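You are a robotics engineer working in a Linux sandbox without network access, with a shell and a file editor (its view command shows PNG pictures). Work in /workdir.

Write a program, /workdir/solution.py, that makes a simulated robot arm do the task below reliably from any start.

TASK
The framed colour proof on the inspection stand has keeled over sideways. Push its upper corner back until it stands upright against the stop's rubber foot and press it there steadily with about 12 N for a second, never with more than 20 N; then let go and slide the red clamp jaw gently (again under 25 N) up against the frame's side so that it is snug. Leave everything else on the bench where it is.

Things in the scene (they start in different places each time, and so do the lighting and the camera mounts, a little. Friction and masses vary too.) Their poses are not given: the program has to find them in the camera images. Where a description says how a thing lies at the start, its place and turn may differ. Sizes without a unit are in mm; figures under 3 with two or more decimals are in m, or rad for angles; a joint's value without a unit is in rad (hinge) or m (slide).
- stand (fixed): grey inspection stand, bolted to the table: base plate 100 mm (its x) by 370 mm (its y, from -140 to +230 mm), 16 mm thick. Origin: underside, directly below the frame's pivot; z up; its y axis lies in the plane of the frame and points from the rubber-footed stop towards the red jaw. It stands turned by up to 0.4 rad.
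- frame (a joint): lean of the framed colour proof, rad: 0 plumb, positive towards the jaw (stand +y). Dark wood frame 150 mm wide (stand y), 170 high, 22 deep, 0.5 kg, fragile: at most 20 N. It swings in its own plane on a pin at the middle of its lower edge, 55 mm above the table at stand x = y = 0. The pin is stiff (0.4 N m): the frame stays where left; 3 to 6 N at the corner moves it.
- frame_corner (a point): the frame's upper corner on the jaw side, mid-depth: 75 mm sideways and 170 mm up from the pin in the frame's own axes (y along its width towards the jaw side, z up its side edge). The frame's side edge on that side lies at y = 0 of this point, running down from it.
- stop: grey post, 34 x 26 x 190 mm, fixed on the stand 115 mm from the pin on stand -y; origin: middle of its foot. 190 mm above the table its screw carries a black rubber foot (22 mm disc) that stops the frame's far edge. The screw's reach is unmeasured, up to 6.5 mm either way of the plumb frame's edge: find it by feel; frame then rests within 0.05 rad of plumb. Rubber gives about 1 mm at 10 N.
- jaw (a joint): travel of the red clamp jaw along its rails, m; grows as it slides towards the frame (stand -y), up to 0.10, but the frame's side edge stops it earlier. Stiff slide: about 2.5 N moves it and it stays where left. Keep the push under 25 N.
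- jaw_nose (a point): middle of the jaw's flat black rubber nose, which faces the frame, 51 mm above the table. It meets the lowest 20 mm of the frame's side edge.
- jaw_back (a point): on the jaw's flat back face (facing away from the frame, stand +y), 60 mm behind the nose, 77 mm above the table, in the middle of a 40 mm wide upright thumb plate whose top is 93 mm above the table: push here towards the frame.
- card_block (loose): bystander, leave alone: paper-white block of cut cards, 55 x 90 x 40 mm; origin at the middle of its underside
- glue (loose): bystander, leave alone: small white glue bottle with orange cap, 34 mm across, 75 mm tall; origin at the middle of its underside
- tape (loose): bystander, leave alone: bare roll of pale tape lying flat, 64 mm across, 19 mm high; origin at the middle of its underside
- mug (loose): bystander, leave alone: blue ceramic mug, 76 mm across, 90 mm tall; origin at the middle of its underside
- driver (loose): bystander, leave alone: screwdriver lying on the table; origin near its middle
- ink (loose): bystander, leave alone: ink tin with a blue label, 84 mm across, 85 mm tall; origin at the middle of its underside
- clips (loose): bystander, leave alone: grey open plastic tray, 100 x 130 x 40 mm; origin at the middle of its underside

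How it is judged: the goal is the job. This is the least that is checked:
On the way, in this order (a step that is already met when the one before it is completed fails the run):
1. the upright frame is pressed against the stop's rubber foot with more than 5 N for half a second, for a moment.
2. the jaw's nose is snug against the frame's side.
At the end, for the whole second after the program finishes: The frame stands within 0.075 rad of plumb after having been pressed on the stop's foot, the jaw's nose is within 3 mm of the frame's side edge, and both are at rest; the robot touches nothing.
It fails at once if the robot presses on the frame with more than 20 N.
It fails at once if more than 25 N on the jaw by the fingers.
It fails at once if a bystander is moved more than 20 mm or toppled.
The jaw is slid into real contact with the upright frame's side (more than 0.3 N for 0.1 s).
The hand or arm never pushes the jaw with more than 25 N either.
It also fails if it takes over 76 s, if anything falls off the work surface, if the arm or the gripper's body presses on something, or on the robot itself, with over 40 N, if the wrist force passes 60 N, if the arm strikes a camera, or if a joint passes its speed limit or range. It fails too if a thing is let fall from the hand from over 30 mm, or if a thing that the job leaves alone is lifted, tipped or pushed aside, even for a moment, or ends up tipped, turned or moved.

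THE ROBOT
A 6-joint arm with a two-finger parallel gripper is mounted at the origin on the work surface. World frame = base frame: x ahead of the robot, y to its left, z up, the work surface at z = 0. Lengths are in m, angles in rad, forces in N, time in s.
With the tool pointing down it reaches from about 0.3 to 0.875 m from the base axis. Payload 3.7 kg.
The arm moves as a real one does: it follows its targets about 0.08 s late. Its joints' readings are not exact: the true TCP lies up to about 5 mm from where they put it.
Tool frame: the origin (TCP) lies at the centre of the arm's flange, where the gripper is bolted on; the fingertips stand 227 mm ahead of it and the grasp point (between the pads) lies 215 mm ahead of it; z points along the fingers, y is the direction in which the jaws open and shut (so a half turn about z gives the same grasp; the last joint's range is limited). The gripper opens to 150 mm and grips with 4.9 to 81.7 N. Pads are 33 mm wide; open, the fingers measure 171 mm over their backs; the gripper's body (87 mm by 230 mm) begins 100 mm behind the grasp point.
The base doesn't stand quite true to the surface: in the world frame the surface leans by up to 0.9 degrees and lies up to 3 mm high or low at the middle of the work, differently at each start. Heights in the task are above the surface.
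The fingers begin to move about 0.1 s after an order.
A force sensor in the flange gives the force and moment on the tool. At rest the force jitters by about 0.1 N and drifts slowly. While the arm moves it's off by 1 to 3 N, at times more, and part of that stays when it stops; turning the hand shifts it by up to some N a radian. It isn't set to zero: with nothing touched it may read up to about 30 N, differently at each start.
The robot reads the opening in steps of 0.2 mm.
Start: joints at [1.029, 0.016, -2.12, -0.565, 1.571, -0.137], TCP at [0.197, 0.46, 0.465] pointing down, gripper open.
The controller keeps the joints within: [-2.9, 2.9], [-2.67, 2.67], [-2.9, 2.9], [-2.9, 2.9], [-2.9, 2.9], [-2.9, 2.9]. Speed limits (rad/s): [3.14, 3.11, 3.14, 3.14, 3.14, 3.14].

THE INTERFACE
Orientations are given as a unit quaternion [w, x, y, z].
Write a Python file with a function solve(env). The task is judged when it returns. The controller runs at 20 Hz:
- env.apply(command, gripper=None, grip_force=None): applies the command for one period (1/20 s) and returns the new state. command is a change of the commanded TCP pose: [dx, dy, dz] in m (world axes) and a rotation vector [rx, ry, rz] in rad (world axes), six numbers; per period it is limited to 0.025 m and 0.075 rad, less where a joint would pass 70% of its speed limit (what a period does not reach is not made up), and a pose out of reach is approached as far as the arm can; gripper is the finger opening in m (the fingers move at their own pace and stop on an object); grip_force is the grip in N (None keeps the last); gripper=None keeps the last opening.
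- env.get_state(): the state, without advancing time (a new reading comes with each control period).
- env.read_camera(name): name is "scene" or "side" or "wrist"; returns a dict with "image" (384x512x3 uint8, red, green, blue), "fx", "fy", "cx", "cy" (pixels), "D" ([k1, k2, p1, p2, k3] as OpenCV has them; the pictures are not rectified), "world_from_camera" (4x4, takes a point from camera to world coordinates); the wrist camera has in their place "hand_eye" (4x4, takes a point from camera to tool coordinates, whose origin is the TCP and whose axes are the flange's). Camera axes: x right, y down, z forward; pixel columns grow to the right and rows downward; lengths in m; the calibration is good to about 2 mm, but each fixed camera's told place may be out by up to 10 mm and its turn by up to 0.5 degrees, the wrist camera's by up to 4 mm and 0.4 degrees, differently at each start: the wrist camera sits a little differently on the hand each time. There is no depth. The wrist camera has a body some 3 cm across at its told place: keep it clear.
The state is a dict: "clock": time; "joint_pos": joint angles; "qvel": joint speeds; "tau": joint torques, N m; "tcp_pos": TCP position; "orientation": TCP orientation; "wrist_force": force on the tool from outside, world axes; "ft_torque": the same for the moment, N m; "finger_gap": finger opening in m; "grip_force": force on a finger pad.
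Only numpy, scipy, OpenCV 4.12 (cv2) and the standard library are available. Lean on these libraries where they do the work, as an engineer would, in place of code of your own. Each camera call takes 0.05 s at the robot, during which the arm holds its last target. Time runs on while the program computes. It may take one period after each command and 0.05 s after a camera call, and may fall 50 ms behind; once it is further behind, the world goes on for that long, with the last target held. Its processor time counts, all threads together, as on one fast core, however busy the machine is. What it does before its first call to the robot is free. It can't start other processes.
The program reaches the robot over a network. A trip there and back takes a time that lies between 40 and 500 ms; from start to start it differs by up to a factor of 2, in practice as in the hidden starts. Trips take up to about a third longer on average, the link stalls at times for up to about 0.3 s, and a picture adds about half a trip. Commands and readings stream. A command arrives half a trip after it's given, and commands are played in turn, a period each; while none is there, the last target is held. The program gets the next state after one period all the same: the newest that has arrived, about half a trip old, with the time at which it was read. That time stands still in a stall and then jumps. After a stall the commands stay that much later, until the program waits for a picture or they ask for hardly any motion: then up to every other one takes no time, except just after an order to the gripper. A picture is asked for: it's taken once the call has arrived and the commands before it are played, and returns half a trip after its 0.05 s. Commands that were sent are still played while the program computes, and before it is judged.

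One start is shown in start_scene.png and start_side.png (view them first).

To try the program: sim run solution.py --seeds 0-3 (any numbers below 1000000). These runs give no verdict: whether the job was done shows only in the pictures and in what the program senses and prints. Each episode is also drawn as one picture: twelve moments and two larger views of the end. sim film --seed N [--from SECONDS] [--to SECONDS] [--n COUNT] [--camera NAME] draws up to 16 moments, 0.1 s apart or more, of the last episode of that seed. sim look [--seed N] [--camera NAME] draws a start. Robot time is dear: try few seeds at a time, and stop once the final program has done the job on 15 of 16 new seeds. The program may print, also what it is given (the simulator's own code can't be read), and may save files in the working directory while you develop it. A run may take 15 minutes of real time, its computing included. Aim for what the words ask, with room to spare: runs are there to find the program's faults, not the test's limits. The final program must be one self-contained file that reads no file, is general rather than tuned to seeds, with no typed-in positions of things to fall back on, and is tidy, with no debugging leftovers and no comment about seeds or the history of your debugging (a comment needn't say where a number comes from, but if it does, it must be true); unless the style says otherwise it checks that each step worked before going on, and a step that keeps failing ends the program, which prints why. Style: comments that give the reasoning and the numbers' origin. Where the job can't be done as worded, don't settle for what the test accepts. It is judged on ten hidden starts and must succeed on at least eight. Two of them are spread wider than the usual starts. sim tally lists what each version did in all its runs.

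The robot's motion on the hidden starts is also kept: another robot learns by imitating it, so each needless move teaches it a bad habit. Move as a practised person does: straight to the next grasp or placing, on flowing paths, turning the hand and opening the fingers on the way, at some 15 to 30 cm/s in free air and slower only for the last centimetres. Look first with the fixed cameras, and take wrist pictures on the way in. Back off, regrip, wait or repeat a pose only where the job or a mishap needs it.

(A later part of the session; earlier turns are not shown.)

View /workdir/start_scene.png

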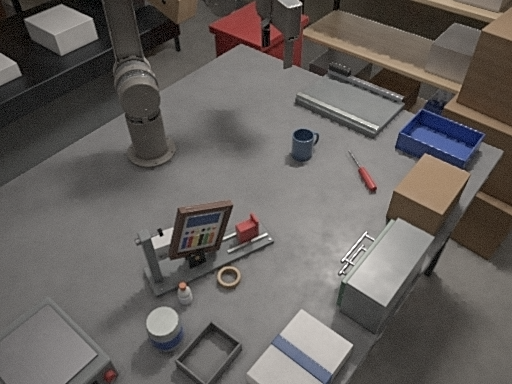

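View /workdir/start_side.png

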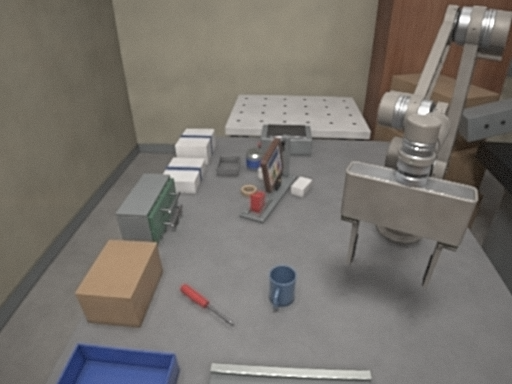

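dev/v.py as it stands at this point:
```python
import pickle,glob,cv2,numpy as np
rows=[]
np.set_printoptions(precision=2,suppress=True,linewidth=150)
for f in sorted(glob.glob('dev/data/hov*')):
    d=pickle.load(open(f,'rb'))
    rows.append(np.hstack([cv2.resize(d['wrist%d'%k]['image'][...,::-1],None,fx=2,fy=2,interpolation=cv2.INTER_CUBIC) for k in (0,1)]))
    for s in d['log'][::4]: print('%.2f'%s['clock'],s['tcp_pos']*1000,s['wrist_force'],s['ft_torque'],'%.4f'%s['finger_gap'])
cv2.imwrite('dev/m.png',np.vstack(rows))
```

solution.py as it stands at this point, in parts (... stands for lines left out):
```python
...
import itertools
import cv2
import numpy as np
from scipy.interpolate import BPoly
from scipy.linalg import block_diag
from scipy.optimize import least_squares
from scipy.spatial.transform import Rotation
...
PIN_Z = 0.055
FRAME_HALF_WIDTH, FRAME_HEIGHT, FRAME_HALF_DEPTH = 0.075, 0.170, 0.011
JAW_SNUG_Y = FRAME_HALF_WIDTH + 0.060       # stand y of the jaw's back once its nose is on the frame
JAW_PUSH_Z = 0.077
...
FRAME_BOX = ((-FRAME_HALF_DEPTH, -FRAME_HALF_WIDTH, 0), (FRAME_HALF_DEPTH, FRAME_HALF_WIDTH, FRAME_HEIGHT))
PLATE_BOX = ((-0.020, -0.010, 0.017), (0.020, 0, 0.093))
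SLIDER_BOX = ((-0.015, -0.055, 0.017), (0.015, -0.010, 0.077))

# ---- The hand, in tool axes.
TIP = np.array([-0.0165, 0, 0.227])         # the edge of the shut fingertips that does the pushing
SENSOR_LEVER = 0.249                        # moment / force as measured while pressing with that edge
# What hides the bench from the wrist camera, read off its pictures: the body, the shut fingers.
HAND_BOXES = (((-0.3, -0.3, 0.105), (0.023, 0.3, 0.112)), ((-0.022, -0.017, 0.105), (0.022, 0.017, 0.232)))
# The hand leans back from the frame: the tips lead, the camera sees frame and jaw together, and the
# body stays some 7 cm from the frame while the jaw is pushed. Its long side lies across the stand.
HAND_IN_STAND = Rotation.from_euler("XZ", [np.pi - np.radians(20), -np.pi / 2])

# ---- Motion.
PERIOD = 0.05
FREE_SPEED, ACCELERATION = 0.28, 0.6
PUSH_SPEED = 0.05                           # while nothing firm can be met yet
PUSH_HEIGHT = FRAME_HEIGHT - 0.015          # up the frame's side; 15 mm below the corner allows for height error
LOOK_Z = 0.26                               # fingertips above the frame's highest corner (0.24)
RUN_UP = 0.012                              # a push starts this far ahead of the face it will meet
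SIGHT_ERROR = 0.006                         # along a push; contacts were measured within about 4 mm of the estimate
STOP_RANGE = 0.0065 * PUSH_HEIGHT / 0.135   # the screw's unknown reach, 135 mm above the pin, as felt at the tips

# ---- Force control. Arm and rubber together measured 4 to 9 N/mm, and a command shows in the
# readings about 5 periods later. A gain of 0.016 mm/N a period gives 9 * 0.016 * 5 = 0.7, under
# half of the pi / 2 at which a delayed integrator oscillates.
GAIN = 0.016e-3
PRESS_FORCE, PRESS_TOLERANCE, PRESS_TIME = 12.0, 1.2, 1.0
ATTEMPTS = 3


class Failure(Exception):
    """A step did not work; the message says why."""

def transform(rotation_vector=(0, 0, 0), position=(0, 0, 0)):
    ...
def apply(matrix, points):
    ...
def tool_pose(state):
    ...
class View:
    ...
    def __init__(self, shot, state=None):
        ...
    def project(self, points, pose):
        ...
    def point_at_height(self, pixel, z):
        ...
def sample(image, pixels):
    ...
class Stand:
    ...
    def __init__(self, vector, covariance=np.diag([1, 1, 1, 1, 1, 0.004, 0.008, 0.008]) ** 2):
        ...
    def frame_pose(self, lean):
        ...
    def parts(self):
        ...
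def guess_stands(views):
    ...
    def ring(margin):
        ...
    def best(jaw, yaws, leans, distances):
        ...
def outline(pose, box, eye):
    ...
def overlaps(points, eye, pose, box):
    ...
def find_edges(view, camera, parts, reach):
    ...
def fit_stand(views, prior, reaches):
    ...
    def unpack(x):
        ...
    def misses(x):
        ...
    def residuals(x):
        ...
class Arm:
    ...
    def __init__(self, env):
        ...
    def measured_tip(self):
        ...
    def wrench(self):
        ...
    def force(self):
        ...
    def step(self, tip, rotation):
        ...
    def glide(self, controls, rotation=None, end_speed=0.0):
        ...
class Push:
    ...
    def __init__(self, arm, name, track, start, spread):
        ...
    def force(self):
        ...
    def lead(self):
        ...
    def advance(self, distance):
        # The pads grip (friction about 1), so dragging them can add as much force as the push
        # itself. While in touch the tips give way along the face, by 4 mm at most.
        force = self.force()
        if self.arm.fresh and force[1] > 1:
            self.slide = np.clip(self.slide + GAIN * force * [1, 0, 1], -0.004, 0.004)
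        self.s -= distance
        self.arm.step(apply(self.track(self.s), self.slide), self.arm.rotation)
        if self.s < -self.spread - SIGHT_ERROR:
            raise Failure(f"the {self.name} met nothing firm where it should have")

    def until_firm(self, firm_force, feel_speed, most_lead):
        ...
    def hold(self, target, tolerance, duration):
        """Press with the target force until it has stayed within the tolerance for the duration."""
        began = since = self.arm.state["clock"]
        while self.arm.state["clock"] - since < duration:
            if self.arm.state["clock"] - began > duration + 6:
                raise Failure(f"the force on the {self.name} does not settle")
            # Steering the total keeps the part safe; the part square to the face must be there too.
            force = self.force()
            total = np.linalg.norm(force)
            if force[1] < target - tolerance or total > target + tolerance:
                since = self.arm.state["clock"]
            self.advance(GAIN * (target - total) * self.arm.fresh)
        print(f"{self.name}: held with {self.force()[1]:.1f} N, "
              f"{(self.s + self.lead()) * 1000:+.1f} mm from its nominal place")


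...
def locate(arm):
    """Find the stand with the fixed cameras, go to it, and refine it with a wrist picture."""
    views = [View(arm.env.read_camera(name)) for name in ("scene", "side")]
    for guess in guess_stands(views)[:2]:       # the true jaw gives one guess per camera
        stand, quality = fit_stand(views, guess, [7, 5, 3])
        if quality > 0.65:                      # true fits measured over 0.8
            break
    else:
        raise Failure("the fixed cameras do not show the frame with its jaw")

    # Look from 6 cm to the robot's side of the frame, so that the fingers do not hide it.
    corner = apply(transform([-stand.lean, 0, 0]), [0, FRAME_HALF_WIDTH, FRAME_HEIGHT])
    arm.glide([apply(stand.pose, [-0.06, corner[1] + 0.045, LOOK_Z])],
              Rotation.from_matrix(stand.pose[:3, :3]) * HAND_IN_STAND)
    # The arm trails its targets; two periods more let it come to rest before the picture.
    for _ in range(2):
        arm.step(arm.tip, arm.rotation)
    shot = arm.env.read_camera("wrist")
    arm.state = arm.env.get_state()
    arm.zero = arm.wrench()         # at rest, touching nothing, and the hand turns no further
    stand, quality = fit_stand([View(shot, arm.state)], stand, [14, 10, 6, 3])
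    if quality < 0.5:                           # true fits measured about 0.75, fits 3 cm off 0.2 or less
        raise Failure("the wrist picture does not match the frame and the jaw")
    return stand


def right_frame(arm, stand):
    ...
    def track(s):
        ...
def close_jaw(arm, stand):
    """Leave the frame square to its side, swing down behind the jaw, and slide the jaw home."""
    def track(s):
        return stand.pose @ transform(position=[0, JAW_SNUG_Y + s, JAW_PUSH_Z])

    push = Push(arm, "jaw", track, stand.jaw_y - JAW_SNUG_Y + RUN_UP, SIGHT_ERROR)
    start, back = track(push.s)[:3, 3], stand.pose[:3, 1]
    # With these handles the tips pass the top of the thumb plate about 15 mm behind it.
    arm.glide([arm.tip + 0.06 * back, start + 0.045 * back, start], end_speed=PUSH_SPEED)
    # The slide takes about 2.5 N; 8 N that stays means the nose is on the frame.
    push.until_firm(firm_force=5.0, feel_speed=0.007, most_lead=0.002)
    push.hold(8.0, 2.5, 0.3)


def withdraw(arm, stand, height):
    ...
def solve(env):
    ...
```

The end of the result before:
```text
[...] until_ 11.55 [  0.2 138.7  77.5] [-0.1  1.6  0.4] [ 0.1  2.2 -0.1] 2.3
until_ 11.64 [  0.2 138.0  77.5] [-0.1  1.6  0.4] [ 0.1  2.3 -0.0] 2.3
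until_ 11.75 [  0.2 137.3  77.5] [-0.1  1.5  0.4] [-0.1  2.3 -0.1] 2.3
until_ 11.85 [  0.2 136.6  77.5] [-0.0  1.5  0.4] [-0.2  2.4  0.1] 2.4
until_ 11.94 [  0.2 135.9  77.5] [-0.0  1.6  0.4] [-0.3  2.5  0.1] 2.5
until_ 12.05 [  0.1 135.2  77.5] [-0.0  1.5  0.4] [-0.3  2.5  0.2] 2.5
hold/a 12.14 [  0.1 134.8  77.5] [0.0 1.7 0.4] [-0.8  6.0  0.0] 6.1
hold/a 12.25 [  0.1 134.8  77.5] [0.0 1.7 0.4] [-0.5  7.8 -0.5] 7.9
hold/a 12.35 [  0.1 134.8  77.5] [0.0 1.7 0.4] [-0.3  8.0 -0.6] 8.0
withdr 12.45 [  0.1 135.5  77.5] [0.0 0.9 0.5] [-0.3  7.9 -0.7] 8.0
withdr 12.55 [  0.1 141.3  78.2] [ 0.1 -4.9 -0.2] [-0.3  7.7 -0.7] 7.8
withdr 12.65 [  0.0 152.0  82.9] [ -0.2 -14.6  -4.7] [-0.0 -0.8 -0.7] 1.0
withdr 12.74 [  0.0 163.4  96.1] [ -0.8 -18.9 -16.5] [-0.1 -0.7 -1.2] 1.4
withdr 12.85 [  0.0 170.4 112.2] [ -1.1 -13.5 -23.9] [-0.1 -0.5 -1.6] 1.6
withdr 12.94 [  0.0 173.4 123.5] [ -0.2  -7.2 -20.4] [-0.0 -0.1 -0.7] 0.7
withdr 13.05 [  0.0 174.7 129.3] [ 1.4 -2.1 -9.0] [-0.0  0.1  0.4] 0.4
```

```bash
cd /workdir; cat > dev/kin.py <<'E'
import pickle,glob,sys,numpy as np
sys.path.insert(0,'.')
from solution import *
np.set_printoptions(precision=3,suppress=True,linewidth=170)
Q=[];P=[]
for f in glob.glob('dev/data/log_*'):
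    for r in pickle.load(open(f,'rb'))['log'][::4]: Q.append(r[5]);P.append(r[3])
S=[s for f in glob.glob('dev/data/hov*') for s in pickle.load(open(f,'rb'))['log'][::4]]
print(np.min(Q,0),np.max(Q,0))
q=np.array([s['joint_pos'] for s in S]); Rm=Rotation.from_quat([s['orientation'] for s in S],scalar_first=True).as_matrix(); p=np.array([s['tcp_pos'] for s in S])
# linear fit: upper arm, forearm, shoulder offset, two wrist links
best=[]
for s3 in(1,-1):
  for s4 in (1,-1):
    a=q[:,1]; b=a+s3*q[:,2]; c=b+s4*q[:,3]; er=np.c_[np.cos(q[:,0]),np.sin(q[:,0]),0*a]; et=np.c_[-np.sin(q[:,0]),np.cos(q[:,0]),0*a]; ez=np.tile([0,0,1.],(len(a),1))
    cols=[ez,et,er,Rm[:,:,2]]
    for t in(a,b,c): cols+=[er*np.sin(t)[:,None]+ez*np.cos(t)[:,None],er*np.cos(t)[:,None]-ez*np.sin(t)[:,None]]
    A=np.stack([x.ravel() for x in cols],1); x,res=np.linalg.lstsq(A,p.ravel(),rcond=None)[:2]; print(s3,s4,x,np.abs(A@x-p.ravel()).max())
E
python3 dev/kin.py
for s in $(seq 100 139); do sim look --seed $s >/dev/null; done; ls pics | grep look | wc -l
python3 - <<'E'
import cv2,glob,numpy as np
fs=sorted(glob.glob('/workdir/pics/look_*'),key=lambda f:int(f.split('_')[1][:-4]))[-40:]
T=[]
for i,f in enumerate(fs):
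    im=cv2.imread(f)[90:330,150:440].copy(); cv2.putText(im,str(100+i),(3,15),0,.5,(0,255,255)); T.append(im)
T+=[T[0]*0]*2
cv2.imwrite('/workdir/dev/m.png',np.vstack([np.hstack(T[i:i+7]) for i in range(0,42,7)]))
E
```

View /workdir/dev/m.png

```text
[-0.078 -0.206 -2.358 -1.278  1.221 -1.768] [ 1.029  0.708 -1.525 -0.078  1.571 -0.137]
1 1 [ 0.097  0.066  0.379  0.039  0.53   0.183  0.034 -0.179  0.024  0.136] 0.01896957537273991
1 -1 [ 0.031  0.066  0.393  0.039  0.634  0.104  0.158  0.027 -0.145 -0.11 ] 0.02124336551425282
-1 1 [ 0.275  0.068 -0.     0.05   0.416  0.     0.327 -0.     0.213 -0.   ] 9.992007221626409e-16
-1 -1 [ 0.325  0.068  0.191  0.05   0.413  0.019  0.439  0.073 -0.085  0.016] 0.006424954325097265
44
```

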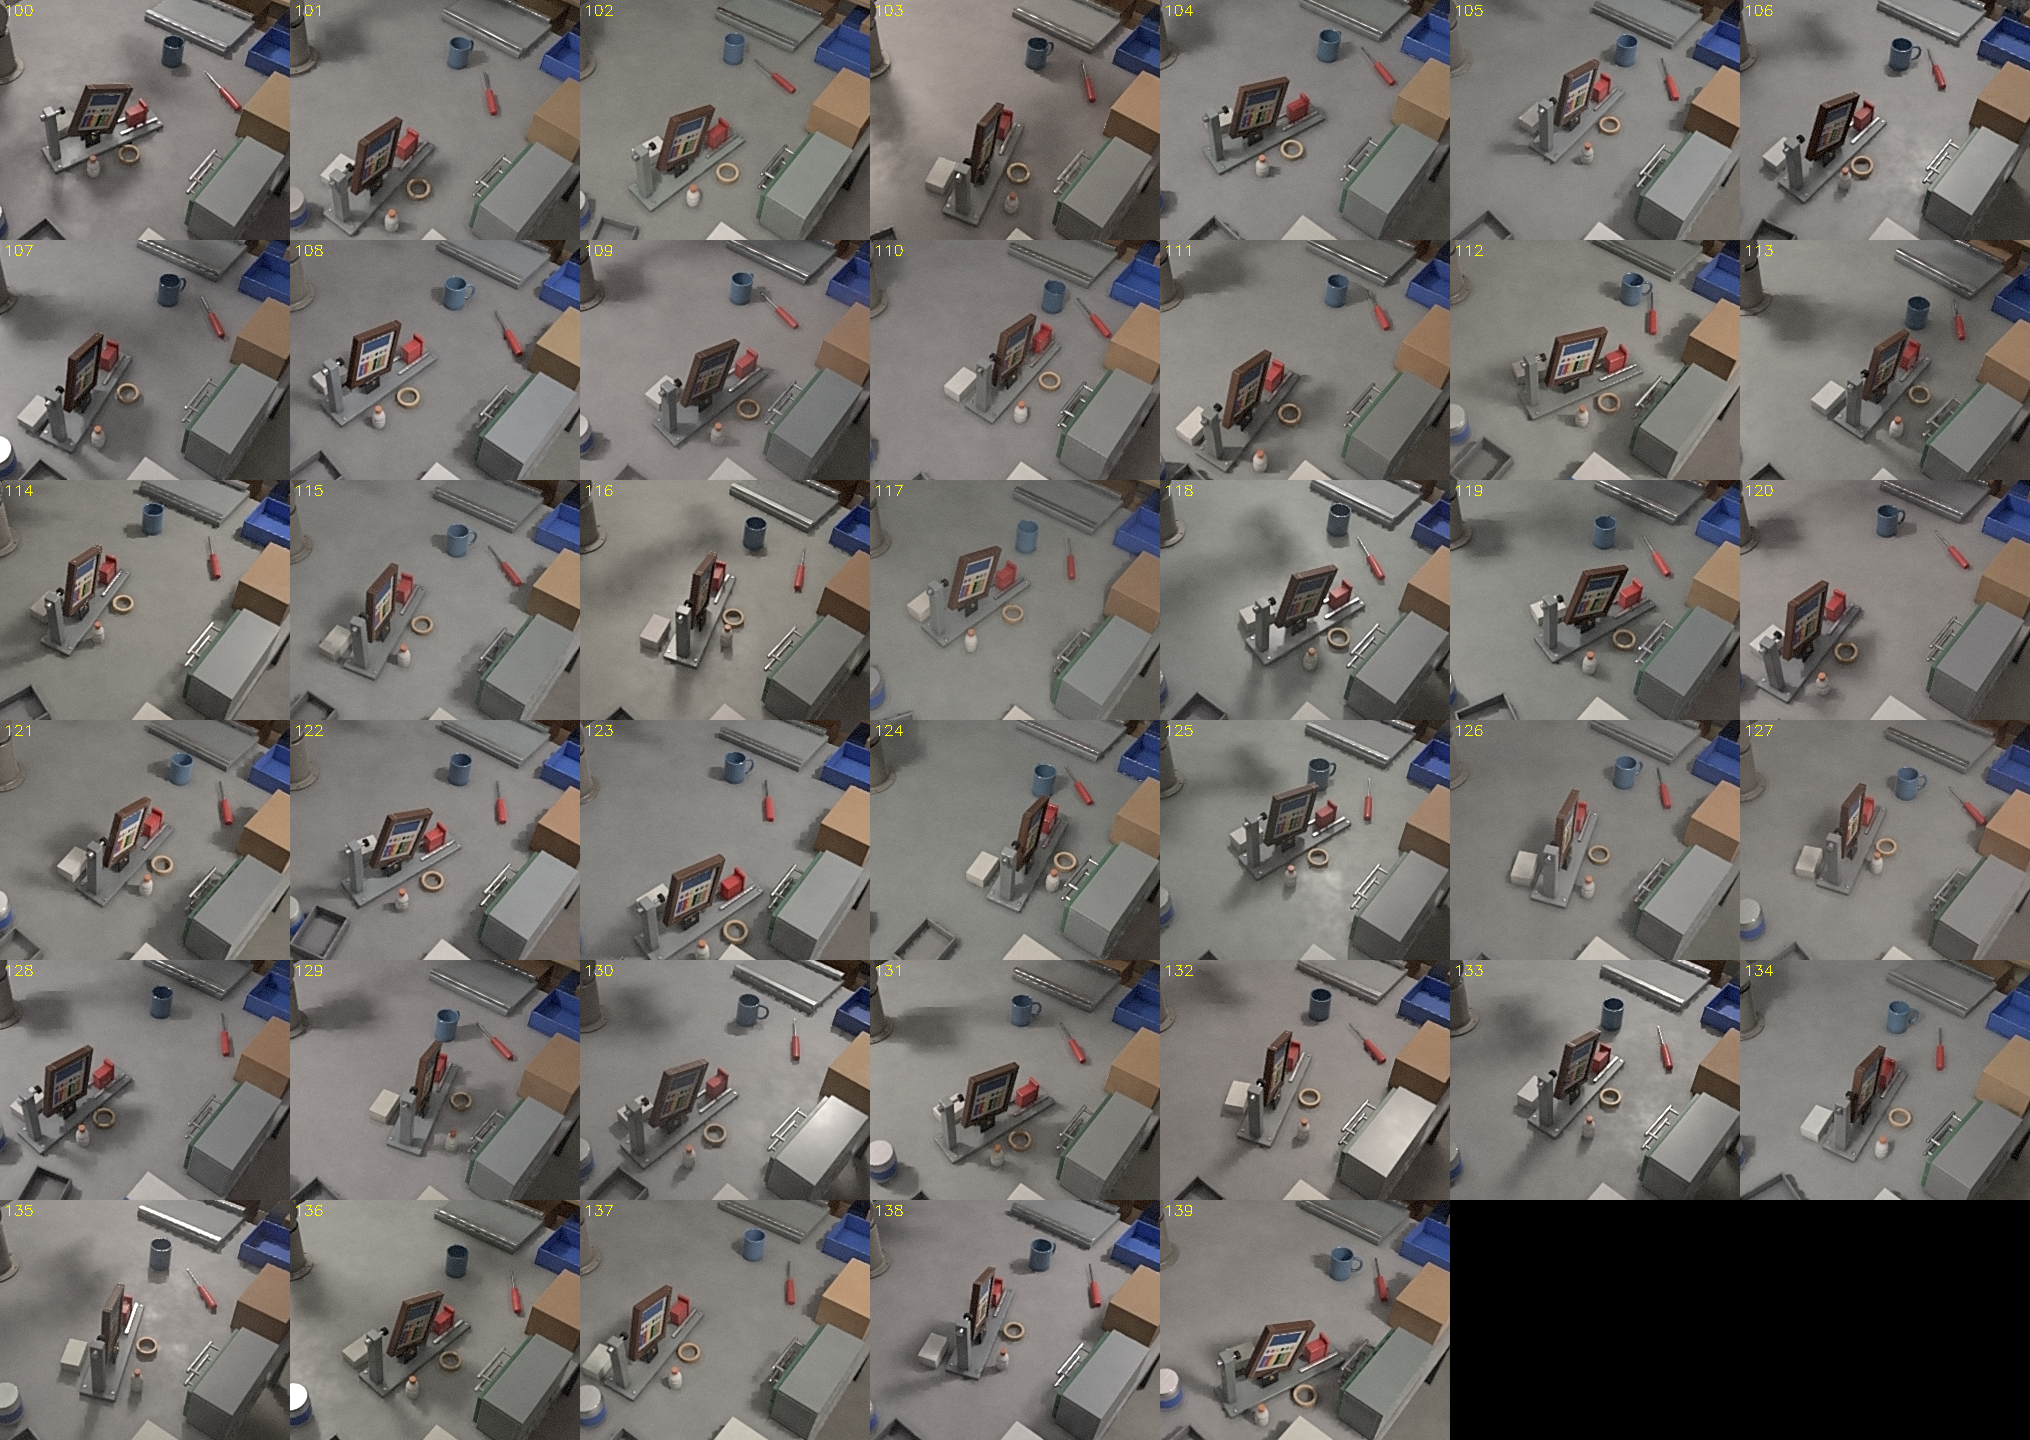

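```bash
cd /workdir; python3 - <<'E'
s=open('solution.py').read()
def rep(a,b):
    global s
    assert s.count(a)==1,a
    s=s.replace(a,b)
rep('''# The hand leans back from the frame: the tips lead, the camera sees frame and jaw together, and the
# body stays some 7 cm from the frame while the jaw is pushed. Its long side lies across the stand.
HAND_IN_STAND = Rotation.from_euler("XZ", [np.pi - np.radians(20), -np.pi / 2])''','''# The hand's long side lies across the stand and it leans back 12 degrees: the tips lead, and the body
# stays 5 cm from the frame while the jaw is pushed. More lean would cost reach and room behind the jaw.
HAND_IN_STAND = Rotation.from_euler("XZ", [np.pi - np.radians(12), -np.pi / 2])''')
rep('''# readings about 5 periods later. A gain of 0.016 mm/N a period gives 9 * 0.016 * 5 = 0.7, under
# half of the pi / 2 at which a delayed integrator oscillates.
GAIN = 0.016e-3
PRESS_FORCE, PRESS_TOLERANCE, PRESS_TIME = 12.0, 1.2, 1.0''','''# readings about 5 periods later. A gain of 0.025 mm/N a period gives at most 9 * 0.025 * 5 = 1.1,
# below the pi / 2 at which a delayed integrator oscillates.
PRESS_GAIN = 0.025e-3
SLIDE_GAIN = 0.016e-3                       # along the face; lower, as the force sensor is noisier that way
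PRESS_FORCE, PRESS_TOLERANCE, PRESS_TIME = 12.0, 1.0, 1.0''')
rep("self.slide + GAIN *","self.slide + SLIDE_GAIN *")
rep("self.advance(GAIN *","self.advance(PRESS_GAIN *")
rep('''    start, back = track(push.s)[:3, 3], stand.pose[:3, 1]
    # With these handles the tips pass the top of the thumb plate about 15 mm behind it.
    arm.glide([arm.tip + 0.06 * back, start + 0.045 * back, start], end_speed=PUSH_SPEED)
''','''    y, z = stand.jaw_y + RUN_UP, apply(np.linalg.inv(stand.pose), arm.tip)[2]
    # On this curve the tips pass the thumb plate's top about 14 mm behind it and swing hardly any
    # further out, where bystanders may be.
    arm.glide(apply(stand.pose, [[0, y - 0.03, z], [0, y + 0.02, JAW_PUSH_Z], [0, y, JAW_PUSH_Z]]), end_speed=PUSH_SPEED)
''')
rep("corner[1] + 0.045","corner[1] + 0.04")
open('solution.py','w').write(s)
E
rm dev/data/log_*; cat solution.py dev/tail.py > dev/logged.py; sim run dev/logged.py --seeds 139,124,110,135,119
```

```text
seed 139: ran (19.17 s, 0.06 s of it while the program computed)
  peaks (forces smoothed over 0.04 s; joint_speed as a share of its limit): {'wrist_N': 11.9, 'joint_speed': 0.19}
  printed:
    fit 2 [0.6485, -0.1422, -0.3277, 0.4171, 0.1848, -0.0006] 0.89
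    fit 1 [0.6488, -0.1431, -0.325, 0.4041, 0.1846, 0.001] 0.88
    frame: held with 11.6 N, -9.1 mm from its nominal place
    jaw: held with 8.3 N, -2.3 mm from its nominal place
    The frame is upright and the jaw is snug.
    locate@0.4 solve@3.0 right_frame@3.3 until_firm@4.2 hold@10.0 close_jaw@12.5 until_firm@13.7 hold@16.7 withdraw@17.0
    end lean -0.045 jaw 0.1273 q 0.79
seed 124: ran (18.22 s, 0.11 s of it while the program computed)
  peaks (forces smoothed over 0.04 s; joint_speed as a share of its limit): {'wrist_N': 11.78, 'joint_speed': 0.28}
  printed:
    fit 2 [0.652, 0.0186, 0.2154, 0.3446, 0.2039, -0.0003] 0.99
    fit 1 [0.6542, 0.0099, 0.2151, 0.3379, 0.2002, 0.0011] 0.8
    frame: held with 11.9 N, -1.7 mm from its nominal place
    jaw: held with 7.7 N, -6.9 mm from its nominal place
    The frame is upright and the jaw is snug.
    locate@0.4 solve@2.5 right_frame@2.9 until_firm@3.7 hold@8.3 close_jaw@10.7 until_firm@11.9 hold@15.7 withdraw@16.1
    end lean 0.057 jaw 0.1314 q 0.75
seed 110: ran (15.99 s, 0.05 s of it while the program computed)
  peaks (forces smoothed over 0.04 s; joint_speed as a share of its limit): {'wrist_N': 11.99, 'joint_speed': 0.24}
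  printed:
    fit 2 [0.6116, 0.0052, -0.0013, 0.2023, 0.2048, 0.0013] 0.85
    fit 1 [0.6031, 0.013, -0.0031, 0.207, 0.1927, -0.0027] 0.29
    right_frame, attempt 1 of 3: the wrist picture does not match the frame and the jaw
    fit 2 [0.6116, 0.0048, 0.0022, 0.2013, 0.2036, 0.0014] 0.88
    fit 1 [0.603, 0.0148, 0.0033, 0.2126, 0.199, -0.0011] 0.5
    frame: held with 11.7 N, +7.3 mm from its nominal place
    jaw: held with 7.7 N, +3.0 mm from its nominal place
    The frame is upright and the jaw is snug.
    locate@0.4 solve@2.6 locate@3.4 solve@3.5 right_frame@3.8 until_firm@4.6 hold@7.1 close_jaw@9.7 until_firm@10.8 hold@13.4 withdraw@13.7
    end lean -0.043 jaw 0.1233 q 0.76
seed 135: ran (18.82 s, 0.16 s of it while the program computed)
  peaks (forces smoothed over 0.04 s; joint_speed as a share of its limit): {'wrist_N': 11.86, 'joint_speed': 0.34}
  printed:
    fit 2 [0.8728, 0.2578, 1.6107, -0.1264, 0.1903, -0.0009] 0.38
    fit 2 [0.5743, -0.05, 0.3883, 0.221, 0.1745, -0.0013] 0.85
    fit 1 [0.574, -0.0629, 0.3931, 0.2506, 0.1789, -0.0005] 0.85
    frame: held with 11.9 N, -9.4 mm from its nominal place
    jaw: held with 6.3 N, -6.1 mm from its nominal place
    The frame is upright and the jaw is snug.
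    locate@0.4 solve@2.6 right_frame@2.9 until_firm@3.7 hold@9.3 close_jaw@11.3 until_firm@12.5 hold@15.8 withdraw@16.7
    end lean 0.004 jaw 0.1367 q 0.48
seed 119: ran (18.22 s)
  peaks (forces smoothed over 0.04 s; joint_speed as a share of its limit): {'wrist_N': 12.12, 'joint_speed': 0.19}
  printed:
    fit 2 [0.6127, -0.01, -0.2953, 0.3548, 0.1904, -0.0023] 0.95
    fit 1 [0.6162, -0.0179, -0.2891, 0.3574, 0.1902, -0.0002] 0.78
    frame: held with 11.9 N, -6.3 mm from its nominal place
    jaw: held with 9.0 N, +1.1 mm from its nominal place
    The frame is upright and the jaw is snug.
    locate@0.3 solve@2.6 right_frame@2.9 until_firm@3.8 hold@9.0 close_jaw@11.9 until_firm@13.1 hold@15.7 withdraw@16.1
    end lean -0.055 jaw 0.1305 q 0.90
seed 110 drawn, picture: /workdir/pics/film_29_110.png
seed 119 drawn, picture: /workdir/pics/film_29_119.png
seed 124 drawn, picture: /workdir/pics/film_29_124.png
seed 135 drawn, picture: /workdir/pics/film_29_135.png
seed 139 drawn, picture: /workdir/pics/film_29_139.png
5 run
```

```bash
cd /workdir; (cat solution.py; cat <<'E'

import pickle
def solve(env):
    d={}; rc=env.read_camera
    class E:
        get_state=staticmethod(env.get_state); apply=staticmethod(env.apply)
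        def read_camera(s,n):
            d[n]=rc(n); d['st']=env.get_state(); return d[n]
    try: locate(Arm(E()))
    except Failure as f: print(f)
    for i in range(8): d['later']=env.apply(np.zeros(6))
    print((d['later']['tcp_pos']-d['st']['tcp_pos']).round(4))
    k='%d'%round(d['st']['tcp_pos'][0]*1e4); print(k)
    pickle.dump(d,open('/workdir/dev/data/w_%s.pkl'%k,'wb'))
E
) > dev/lookonly.py; sim run dev/lookonly.py --seeds 0,1,6,11,139,124,110,135,119 | grep -v -e peaks -e printed -e drawn | tr '\n' ' '
```

```text
seed 0: ran (4.71 s, 0.07 s of it while the program computed)     [0.0001 0.     0.    ]     5870 seed 1: ran (4.38 s, 0.07 s of it while the program computed)     [ 0.0003  0.0002 -0.0001]     4304 seed 6: ran (4.38 s, 0.07 s of it while the program computed)     [ 0.0002 -0.0003 -0.0001]     4645 seed 11: ran (4.53 s, 0.07 s of it while the program computed)     [0.0004 0.0001 0.0001]     4251 seed 139: ran (5.02 s, 0.08 s of it while the program computed)     [ 0.0003  0.     -0.0002]     6720 seed 124: ran (4.56 s, 0.07 s of it while the program computed)     [0.     0.     0.0001]     5431 seed 110: ran (4.78 s, 0.07 s of it while the program computed)     the wrist picture does not match the frame and the jaw     [ 0.0002  0.     -0.    ]     5517 seed 135: ran (4.6 s, 0.12 s of it while the program computed)     [ 0.0004  0.0002 -0.0001]     4385 seed 119: ran (4.74 s, 0.07 s of it while the program computed)     [ 0.     -0.      0.0001]     6232 9 run
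```

```bash
cd /workdir; cat > dev/tw.py <<'E'
import pickle,sys
sys.path.insert(0,'.')
import solution as S
from solution import *
np.set_printoptions(precision=1,suppress=True,linewidth=170)
# seed: file, x,y,yaw of the run's estimate, felt jaw offset
G={0:(5870,.5562,-.0152,-.3808,1.0),1:(4304,.5531,-.0143,.3647,-3.3),6:(4645,.4986,-.0009,-.0944,-2.4),11:(4251,.3985,-.1462,-.3706,1.5),139:(6720,.6488,-.1431,-.325,-2.3),124:(5431,.6542,.0099,.2151,-6.9),110:(5517,.603,.0148,.0033,3.0),135:(4385,.574,-.0629,.3931,-6.1),119:(6232,.6162,-.0179,-.2891,1.1)}
fe=S.find_edges; last={}
def f2(v,c,p,r): last['c']=c; last['m']=fe(v,c,p,r); return last['m']
S.find_edges=f2
T=[];T2=[]
for seed,(k,x,y,a,o) in G.items():
    d=pickle.load(open('dev/data/w_%d.pkl'%k,'rb')); V=[View(d['scene']),View(d['side'])]
    st,q0=max((fit_stand(V,g,[7,5,3]) for g in guess_stands(V)[:2]),key=lambda r:r[1])
    W=View(d['wrist'],d['st']); s,q=fit_stand([W],st,[14,10,6,3])
    truth=np.array([x,y])+(.135+o*1e-3)*np.array([-np.sin(a),np.cos(a)])
    err=lambda s:(truth-apply(s.pose,[0,.135,.077])[:2])@s.pose[:2,1]*1e3
    tip=W.project(apply(W.hidden_by[0][0],[[.0165,0,.227]]),W.pose)[0]
    print(seed,'q %.2f %.2f'%(q0,q),'err fixed %.1f wrist %.1f'%(err(st),err(s)),'z %.1f lean %.3f'%(s.vector[5]*1e3,s.lean),tip,d['wrist']['hand_eye'][:3,3]*1e3)
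    Z=3;x0,y0=170,100
    im=cv2.resize(d['wrist']['image'][y0:y0+215,x0:x0+200,::-1],None,fx=Z,fy=Z,interpolation=cv2.INTER_CUBIC)
    f=lambda u:tuple(np.rint((u-[x0,y0]+.5)*Z-.5).astype(int))
    for (pose,box),mm in zip(s.parts(),last['m']):
        for u in W.project(apply(pose,outline(pose,box,last['c'][:3,3])[0]),last['c']): cv2.circle(im,f(u),1,(0,255,0),-1)
        for u in mm[2]: cv2.circle(im,f(u),1,(255,255,0),-1)
    cv2.circle(im,f(tip),3,(0,255,255),-1); cv2.putText(im,str(seed),(5,20),0,.7,(0,255,255),2); T.append(im)
cv2.imwrite('dev/m.png',np.vstack([np.hstack(T[i:i+3]) for i in (0,3,6)]))
E
OMP_NUM_THREADS=1 OPENBLAS_NUM_THREADS=1 python3 dev/tw.py
```

View /workdir/dev/m.png

```text
0 q 0.92 0.70 err fixed -1.9 wrist 0.1 z 1.9 lean 0.374 [242.3 212.3] [76.1  8.2 21. ]
1 q 0.91 0.55 err fixed 2.2 wrist -3.1 z 0.1 lean 0.248 [242.3 212.3] [76.1  8.2 21. ]
6 q 0.90 0.68 err fixed -8.2 wrist -3.4 z 1.4 lean 0.414 [242.3 212.3] [76.1  8.2 21. ]
11 q 0.93 0.83 err fixed 4.4 wrist 0.5 z -1.2 lean 0.207 [242.4 212.3] [76.1  8.2 21. ]
139 q 0.89 0.85 err fixed -3.4 wrist -2.0 z 0.8 lean 0.408 [242.4 212.3] [76.1  8.2 21. ]
124 q 0.99 0.78 err fixed -16.0 wrist -7.1 z 1.2 lean 0.338 [242.3 212.3] [76.1  8.2 21. ]
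110 q 0.85 0.26 err fixed 12.5 wrist 5.1 z -2.8 lean 0.208 [242.3 212.3] [76.1  8.2 21. ]
135 q 0.85 0.87 err fixed -17.9 wrist -6.4 z -0.5 lean 0.250 [242.3 212.3] [76.1  8.2 21. ]
119 q 0.97 0.70 err fixed -5.1 wrist 1.6 z -0.5 lean 0.358 [242.4 212.3] [76.1  8.2 21. ]
```

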